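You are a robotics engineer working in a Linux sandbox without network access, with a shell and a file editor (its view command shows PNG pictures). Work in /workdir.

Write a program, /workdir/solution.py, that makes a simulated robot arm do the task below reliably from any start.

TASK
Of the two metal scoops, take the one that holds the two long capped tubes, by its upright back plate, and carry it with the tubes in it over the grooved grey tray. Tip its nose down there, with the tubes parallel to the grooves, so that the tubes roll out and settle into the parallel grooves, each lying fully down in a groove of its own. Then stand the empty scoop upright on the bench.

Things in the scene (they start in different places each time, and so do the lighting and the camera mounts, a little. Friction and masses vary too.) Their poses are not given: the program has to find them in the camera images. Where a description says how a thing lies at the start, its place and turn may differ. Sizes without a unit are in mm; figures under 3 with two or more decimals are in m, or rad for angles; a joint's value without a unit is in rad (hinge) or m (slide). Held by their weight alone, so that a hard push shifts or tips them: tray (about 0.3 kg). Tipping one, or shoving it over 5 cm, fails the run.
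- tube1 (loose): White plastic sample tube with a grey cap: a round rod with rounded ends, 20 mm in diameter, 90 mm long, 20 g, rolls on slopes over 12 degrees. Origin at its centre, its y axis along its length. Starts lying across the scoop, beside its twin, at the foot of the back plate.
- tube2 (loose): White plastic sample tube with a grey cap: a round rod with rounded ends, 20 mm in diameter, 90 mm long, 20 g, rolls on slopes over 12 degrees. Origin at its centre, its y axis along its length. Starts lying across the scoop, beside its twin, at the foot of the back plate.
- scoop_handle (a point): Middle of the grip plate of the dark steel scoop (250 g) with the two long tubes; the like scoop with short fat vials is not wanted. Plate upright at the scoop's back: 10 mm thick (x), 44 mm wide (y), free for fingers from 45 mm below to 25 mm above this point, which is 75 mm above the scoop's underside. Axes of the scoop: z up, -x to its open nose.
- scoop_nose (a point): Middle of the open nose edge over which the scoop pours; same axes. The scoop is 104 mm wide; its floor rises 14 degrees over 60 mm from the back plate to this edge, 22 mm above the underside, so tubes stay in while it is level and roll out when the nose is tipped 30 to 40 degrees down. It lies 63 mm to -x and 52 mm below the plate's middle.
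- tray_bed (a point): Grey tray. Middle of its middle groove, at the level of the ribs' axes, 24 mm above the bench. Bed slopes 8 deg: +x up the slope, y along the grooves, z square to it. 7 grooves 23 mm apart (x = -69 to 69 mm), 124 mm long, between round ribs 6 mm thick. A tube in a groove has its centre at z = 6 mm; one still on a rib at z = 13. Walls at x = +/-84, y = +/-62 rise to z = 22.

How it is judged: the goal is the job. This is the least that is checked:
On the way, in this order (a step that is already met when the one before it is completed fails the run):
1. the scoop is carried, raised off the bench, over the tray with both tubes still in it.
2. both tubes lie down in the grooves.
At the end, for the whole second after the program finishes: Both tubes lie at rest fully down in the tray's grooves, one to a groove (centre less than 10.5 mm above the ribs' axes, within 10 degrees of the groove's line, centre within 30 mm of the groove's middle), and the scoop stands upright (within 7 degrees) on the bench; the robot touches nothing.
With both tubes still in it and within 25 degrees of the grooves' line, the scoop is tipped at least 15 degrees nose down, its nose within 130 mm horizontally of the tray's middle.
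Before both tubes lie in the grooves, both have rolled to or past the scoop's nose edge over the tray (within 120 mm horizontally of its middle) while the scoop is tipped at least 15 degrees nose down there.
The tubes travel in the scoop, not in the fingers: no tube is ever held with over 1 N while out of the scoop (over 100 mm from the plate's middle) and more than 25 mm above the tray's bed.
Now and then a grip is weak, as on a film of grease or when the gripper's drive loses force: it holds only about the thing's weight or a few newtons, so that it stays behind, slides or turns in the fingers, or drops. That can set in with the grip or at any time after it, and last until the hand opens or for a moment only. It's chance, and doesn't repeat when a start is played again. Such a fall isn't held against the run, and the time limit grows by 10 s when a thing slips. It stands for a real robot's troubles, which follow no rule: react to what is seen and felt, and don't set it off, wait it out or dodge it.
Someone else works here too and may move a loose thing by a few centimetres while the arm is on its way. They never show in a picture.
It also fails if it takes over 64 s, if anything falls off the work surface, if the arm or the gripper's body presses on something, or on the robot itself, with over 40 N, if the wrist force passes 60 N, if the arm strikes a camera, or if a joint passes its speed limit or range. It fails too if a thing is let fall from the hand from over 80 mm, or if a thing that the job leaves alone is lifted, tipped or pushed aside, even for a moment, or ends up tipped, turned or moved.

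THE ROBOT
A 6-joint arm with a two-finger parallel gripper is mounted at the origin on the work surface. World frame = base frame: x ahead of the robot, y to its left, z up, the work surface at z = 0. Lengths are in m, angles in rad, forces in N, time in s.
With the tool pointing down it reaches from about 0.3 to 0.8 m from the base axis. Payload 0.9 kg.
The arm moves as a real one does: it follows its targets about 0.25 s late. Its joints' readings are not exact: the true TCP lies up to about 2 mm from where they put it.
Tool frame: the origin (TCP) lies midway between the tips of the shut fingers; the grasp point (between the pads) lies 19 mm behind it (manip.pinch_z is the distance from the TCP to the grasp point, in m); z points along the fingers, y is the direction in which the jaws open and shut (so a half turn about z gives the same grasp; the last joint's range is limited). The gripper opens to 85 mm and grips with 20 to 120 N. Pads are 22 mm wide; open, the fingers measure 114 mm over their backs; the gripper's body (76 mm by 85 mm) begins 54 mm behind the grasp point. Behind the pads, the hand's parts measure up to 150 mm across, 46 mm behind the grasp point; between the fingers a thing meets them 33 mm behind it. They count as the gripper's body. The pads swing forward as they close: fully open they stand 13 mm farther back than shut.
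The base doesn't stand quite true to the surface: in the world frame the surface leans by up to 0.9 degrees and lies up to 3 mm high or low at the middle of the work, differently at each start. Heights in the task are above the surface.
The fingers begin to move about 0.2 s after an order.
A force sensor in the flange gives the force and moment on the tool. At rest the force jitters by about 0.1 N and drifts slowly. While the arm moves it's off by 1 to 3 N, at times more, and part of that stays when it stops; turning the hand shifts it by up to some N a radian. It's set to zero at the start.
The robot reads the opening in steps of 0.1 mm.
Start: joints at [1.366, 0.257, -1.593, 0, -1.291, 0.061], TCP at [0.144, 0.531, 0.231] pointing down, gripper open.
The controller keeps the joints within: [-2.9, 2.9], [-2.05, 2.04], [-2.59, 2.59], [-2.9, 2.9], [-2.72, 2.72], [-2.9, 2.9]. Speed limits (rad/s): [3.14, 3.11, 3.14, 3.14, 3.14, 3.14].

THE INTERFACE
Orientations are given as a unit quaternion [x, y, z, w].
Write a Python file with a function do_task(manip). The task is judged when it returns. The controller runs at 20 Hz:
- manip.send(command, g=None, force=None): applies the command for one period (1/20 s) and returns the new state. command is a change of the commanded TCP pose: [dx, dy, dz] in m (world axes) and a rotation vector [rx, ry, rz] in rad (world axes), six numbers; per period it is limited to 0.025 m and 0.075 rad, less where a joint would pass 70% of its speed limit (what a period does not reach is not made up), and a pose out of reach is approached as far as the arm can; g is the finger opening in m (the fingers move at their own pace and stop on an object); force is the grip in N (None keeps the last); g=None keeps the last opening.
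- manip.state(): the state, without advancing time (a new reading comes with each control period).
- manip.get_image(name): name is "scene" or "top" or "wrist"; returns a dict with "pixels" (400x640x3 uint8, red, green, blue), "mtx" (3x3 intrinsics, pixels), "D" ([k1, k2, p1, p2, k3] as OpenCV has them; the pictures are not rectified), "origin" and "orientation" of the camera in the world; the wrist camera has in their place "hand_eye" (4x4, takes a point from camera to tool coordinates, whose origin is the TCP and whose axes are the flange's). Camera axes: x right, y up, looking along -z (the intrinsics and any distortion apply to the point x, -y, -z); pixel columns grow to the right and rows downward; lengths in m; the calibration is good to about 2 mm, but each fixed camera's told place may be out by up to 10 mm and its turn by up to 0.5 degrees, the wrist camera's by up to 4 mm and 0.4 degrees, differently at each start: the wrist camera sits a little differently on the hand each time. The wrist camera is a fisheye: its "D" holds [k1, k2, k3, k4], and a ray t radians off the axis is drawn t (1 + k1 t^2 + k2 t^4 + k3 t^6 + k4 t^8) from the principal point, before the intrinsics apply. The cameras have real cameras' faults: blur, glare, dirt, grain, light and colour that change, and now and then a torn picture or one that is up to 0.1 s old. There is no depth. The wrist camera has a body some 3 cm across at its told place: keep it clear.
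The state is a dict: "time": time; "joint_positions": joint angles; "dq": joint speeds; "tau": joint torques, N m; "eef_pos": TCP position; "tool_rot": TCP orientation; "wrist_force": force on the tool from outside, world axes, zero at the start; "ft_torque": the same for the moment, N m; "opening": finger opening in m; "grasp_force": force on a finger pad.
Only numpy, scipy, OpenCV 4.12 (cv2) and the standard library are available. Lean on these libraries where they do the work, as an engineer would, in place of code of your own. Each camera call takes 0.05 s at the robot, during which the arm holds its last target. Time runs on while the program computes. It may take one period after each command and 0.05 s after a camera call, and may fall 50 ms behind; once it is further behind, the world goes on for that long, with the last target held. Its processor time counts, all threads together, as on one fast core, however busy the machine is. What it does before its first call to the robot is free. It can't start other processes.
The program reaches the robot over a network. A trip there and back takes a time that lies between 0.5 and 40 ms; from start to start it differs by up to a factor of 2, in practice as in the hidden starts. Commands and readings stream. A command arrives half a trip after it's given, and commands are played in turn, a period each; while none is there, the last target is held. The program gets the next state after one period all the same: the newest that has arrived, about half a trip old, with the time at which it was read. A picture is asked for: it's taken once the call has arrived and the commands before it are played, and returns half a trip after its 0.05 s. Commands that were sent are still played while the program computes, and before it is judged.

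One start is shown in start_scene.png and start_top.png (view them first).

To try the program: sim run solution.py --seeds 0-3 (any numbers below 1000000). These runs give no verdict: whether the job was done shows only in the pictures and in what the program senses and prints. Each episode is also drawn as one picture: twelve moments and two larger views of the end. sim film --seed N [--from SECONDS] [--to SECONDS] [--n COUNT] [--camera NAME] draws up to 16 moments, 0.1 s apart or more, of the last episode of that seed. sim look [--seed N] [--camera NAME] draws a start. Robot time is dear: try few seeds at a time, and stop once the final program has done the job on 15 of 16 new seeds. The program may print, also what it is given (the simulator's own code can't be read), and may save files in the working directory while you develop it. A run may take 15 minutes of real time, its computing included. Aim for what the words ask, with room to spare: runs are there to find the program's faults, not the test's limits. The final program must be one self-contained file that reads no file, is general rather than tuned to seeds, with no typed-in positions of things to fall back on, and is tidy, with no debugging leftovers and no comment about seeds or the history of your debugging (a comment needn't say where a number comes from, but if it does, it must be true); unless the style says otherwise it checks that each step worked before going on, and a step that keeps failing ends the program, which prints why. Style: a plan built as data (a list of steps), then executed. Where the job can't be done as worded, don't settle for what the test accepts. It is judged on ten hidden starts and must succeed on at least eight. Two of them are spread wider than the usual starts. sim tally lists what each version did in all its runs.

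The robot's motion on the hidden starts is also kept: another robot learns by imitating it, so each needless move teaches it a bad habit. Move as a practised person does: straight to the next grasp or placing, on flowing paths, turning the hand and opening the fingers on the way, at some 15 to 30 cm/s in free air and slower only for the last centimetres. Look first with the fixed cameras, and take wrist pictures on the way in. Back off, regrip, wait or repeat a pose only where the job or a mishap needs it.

View /workdir/start_scene.png

View /workdir/start_top.png

```bash
cd /workdir; ls -la; sim --help; sim run --help; sim look --help; sim film --help; nproc; python3 -c "import matplotlib; print(matplotlib.__version__)"; python3 --version
```

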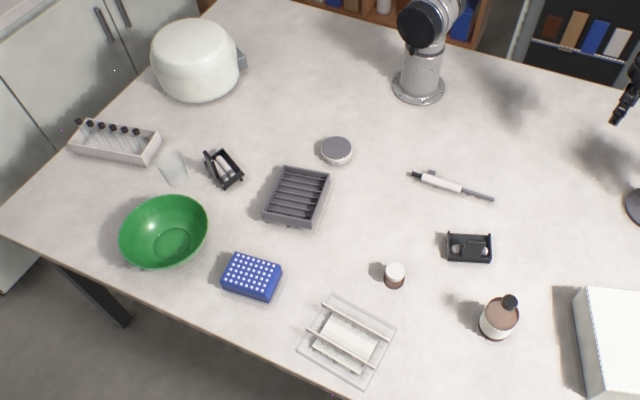

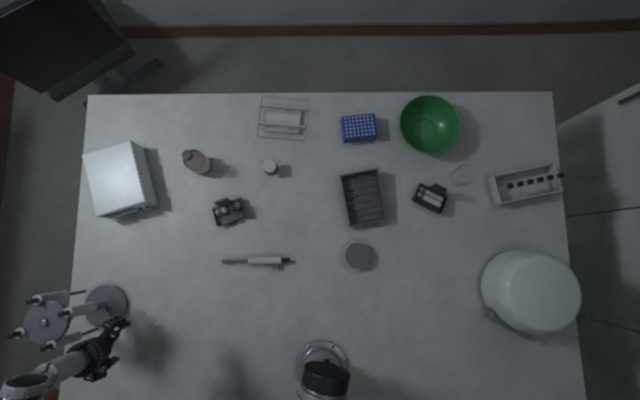

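```text
total 520
drwxr-xr-x  3 agent agent   4096 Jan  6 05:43 .
drwxr-xr-x 23 root  root    4096 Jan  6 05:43 ..
drwxr-xr-x  2 agent agent   4096 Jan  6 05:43 pics
-rw-r--r--  1 agent agent 281090 Jan  1  1970 start_scene.png
-rw-r--r--  1 agent agent 236393 Jan  1  1970 start_top.png
usage: sim [-h] {run,look,film,tally} ...

positional arguments:
  {run,look,film,tally}

options:
  -h, --help            show this help message and exit
usage: sim run [-h] [--seeds SEEDS] [--film] program

positional arguments:
  program

options:
  -h, --help     show this help message and exit
  --seeds SEEDS
  --film
usage: sim look [-h] [--seed SEED] [--camera CAMERA]

options:
  -h, --help       show this help message and exit
  --seed SEED
  --camera CAMERA
usage: sim film [-h] [--seed SEED] [--from START] [--to STOP] [--n N]
                [--camera CAMERA]

options:
  -h, --help       show this help message and exit
  --seed SEED
  --from START
  --to STOP
  --n N
  --camera CAMERA
4
Python 3.13.15
Traceback (most recent call last):
  File "<string>", line 1, in <module>
    import matplotlib; print(matplotlib.__version__)
    ^^^^^^^^^^^^^^^^^
ModuleNotFoundError: No module named 'matplotlib'
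```

```bash
cd /workdir; mkdir -p data; cat > grab.py <<'E'
import numpy as np, pickle, os, time
def do_task(manip):
    d={n:manip.get_image(n) for n in ("scene","top","wrist")}
    d['state']=manip.state()
    print(dir(manip), manip.pinch_z, os.getcwd())
    for n in ("scene","top","wrist"):
        print(n,{k:np.round(np.array(v),4).tolist() for k,v in d[n].items() if k!='pixels'})
    print(d['state'])
    pickle.dump(d,open('/workdir/data/g_%d.pkl'%time.time_ns(),'wb'))
E
time sim run grab.py --seeds 0-1; ls -la data pics; sim tally
```

```text
seed 0: ran (1.46 s)
  peaks (forces smoothed over 0.04 s; joint_speed as a share of its limit): {'wrist_N': 0.02, 'joint_speed': 0.0}
  printed:
    ['PlanningError', '__class__', '__delattr__', '__dict__', '__dir__', '__doc__', '__eq__', '__format__', '__ge__', '__getattribute__', '__getstate__', '__gt__', '__hash__', '__init__', '__init_subclass__', '__le__', '__lt__', '__module__', '__ne__', '__new__', '__reduce__', '__reduce_ex__', '__repr__', '__setattr__', '__sizeof__', '__str__', '__subclasshook__', '__weakref__', 'get_image', 'pinch_z', 'send', 'state'] 0.0187 /workdir
    scene {'mtx': [[489.2, 0.0, 350.7], [0.0, 489.2, 183.2], [0.0, 0.0, 1.0]], 'D': [0.0271, 0.0, 0.0, 0.0, 0.0], 'origin': [1.1473, 0.2753, 1.1113], 'orientation': [0.164, 0.2366, 0.8043, 0.5199]}
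    top {'mtx': [[354.7667, 0.0, 319.5], [0.0, 354.7667, 199.5], [0.0, 0.0, 1.0]], 'D': [-0.05, 0.06, 0.0, 0.0, 0.0], 'origin': [0.4008, -0.0076, 1.2205], 'orientation': [-0.0449, 0.0406, 0.7095, -0.7021]}
    wrist {'mtx': [[265.145, 0.0, 315.96], [0.0, 265.475, 198.75], [0.0, 0.0, 1.0]], 'D': [-0.0184, -0.0012, -0.0013, 0.0], 'hand_eye': [[0.0008, 0.9644, 0.2644, 0.0667], [1.0, -0.0005, -0.001, -0.0155], [-0.0008, 0.2644, -0.9644, -0.1437], [0.0, 0.0, 0.0, 1.0]]}
    {'time': 0.1583, 'joint_positions': array([ 1.36560060e+00,  2.57660128e-01, -1.59397115e+00,  6.63377071e-05,
           -1.29109785e+00,  6.05997344e-02]), 'dq': array([ 4.24277524e-05, -2.17170662e-04,  1.15339674e-03,  1.12879002e-04,
            3.82672809e-04,  1.74245506e-03]), 'tau': array([-1.67770993e-02, -2.74776168e+01,  1.28303625e+01, -5.82108835e-01,
           -2.41750048e-02, -9.34697083e-04]), 'eef_pos': array([0.14438306, 0.53040017, 0.23073333]), 'tool_rot': array([ 7.94573526e-01,  6.07167677e-01, -4.50631942e-04,  3.47623278e-04]), 'wrist_force': array([-0.16151665,  0.10345644, -0.18435766]), 'ft_torque': array([0.002652  , 0.00262108, 0.00088739]), 'grasp_force': 0.0, 'opening': 0.085392}
seed 1: ran (1.46 s)
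  peaks (forces smoothed over 0.04 s; joint_speed as a share of its limit): {'wrist_N': 0.04, 'joint_speed': 0.0}
  printed:
    ['PlanningError', '__class__', '__delattr__', '__dict__', '__dir__', '__doc__', '__eq__', '__format__', '__ge__', '__getattribute__', '__getstate__', '__gt__', '__hash__', '__init__', '__init_subclass__', '__le__', '__lt__', '__module__', '__ne__', '__new__', '__reduce__', '__reduce_ex__', '__repr__', '__setattr__', '__sizeof__', '__str__', '__subclasshook__', '__weakref__', 'get_image', 'pinch_z', 'send', 'state'] 0.0187 /workdir
    scene {'mtx': [[489.2, 0.0, 350.7], [0.0, 489.2, 183.2], [0.0, 0.0, 1.0]], 'D': [0.0271, 0.0, 0.0, 0.0, 0.0], 'origin': [1.1647, 0.2652, 1.0562], 'orientation': [0.1713, 0.2426, 0.7906, 0.5354]}
    top {'mtx': [[354.7667, 0.0, 319.5], [0.0, 354.7667, 199.5], [0.0, 0.0, 1.0]], 'D': [-0.05, 0.06, 0.0, 0.0, 0.0], 'origin': [0.3934, 0.0156, 1.2375], 'orientation': [-0.0431, 0.0405, 0.713, -0.6987]}
    wrist {'mtx': [[265.145, 0.0, 315.96], [0.0, 265.475, 198.75], [0.0, 0.0, 1.0]], 'D': [-0.0184, -0.0012, -0.0013, 0.0], 'hand_eye': [[0.0008, 0.9644, 0.2644, 0.0667], [1.0, -0.0005, -0.001, -0.0155], [-0.0008, 0.2644, -0.9644, -0.1437], [0.0, 0.0, 0.0, 1.0]]}
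    {'time': 0.1583, 'joint_positions': array([ 1.36560648e+00,  2.57654178e-01, -1.59397018e+00,  7.03305938e-05,
           -1.29109843e+00,  6.05998983e-02]), 'dq': array([ 0.00121517,  0.00111201,  0.00286735, -0.00174329, -0.0007747 ,
           -0.00144267]), 'tau': array([-2.69854292e-01, -2.71067293e+01,  1.28895324e+01, -6.01739567e-01,
            4.49635246e-03,  5.15817664e-03]), 'eef_pos': array([0.14437887, 0.53040169, 0.23073685]), 'tool_rot': array([ 7.94572126e-01,  6.07169512e-01, -4.49487877e-04,  3.44099323e-04]), 'wrist_force': array([ 0.00389344,  0.1709764 , -0.053148  ]), 'ft_torque': array([-0.00258348, -0.00375801, -0.00136966]), 'grasp_force': 0.0, 'opening': 0.085392}
2 run
data:
total 4512
drwxr-xr-x 2 agent agent    4096 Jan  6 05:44 .
drwxr-xr-x 4 agent agent    4096 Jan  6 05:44 ..
-rw-r--r-- 1 agent agent 2305915 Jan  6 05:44 g_1799214256327191704.pkl
-rw-r--r-- 1 agent agent 2305915 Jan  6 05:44 g_1799214256766925915.pkl

pics:
total 8
drwxr-xr-x 2 agent agent 4096 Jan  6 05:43 .
drwxr-xr-x 4 agent agent 4096 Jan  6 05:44 ..
version 1, grab.py: 2 runs, on seeds 0-1; peak wrist force 0 N, highest fall 0 mm, largest shift of a thing to be left alone 0 mm
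The program as it stands hasn't run.

real	0m6.763s
user	0m0.038s
sys	0m0.004s
```

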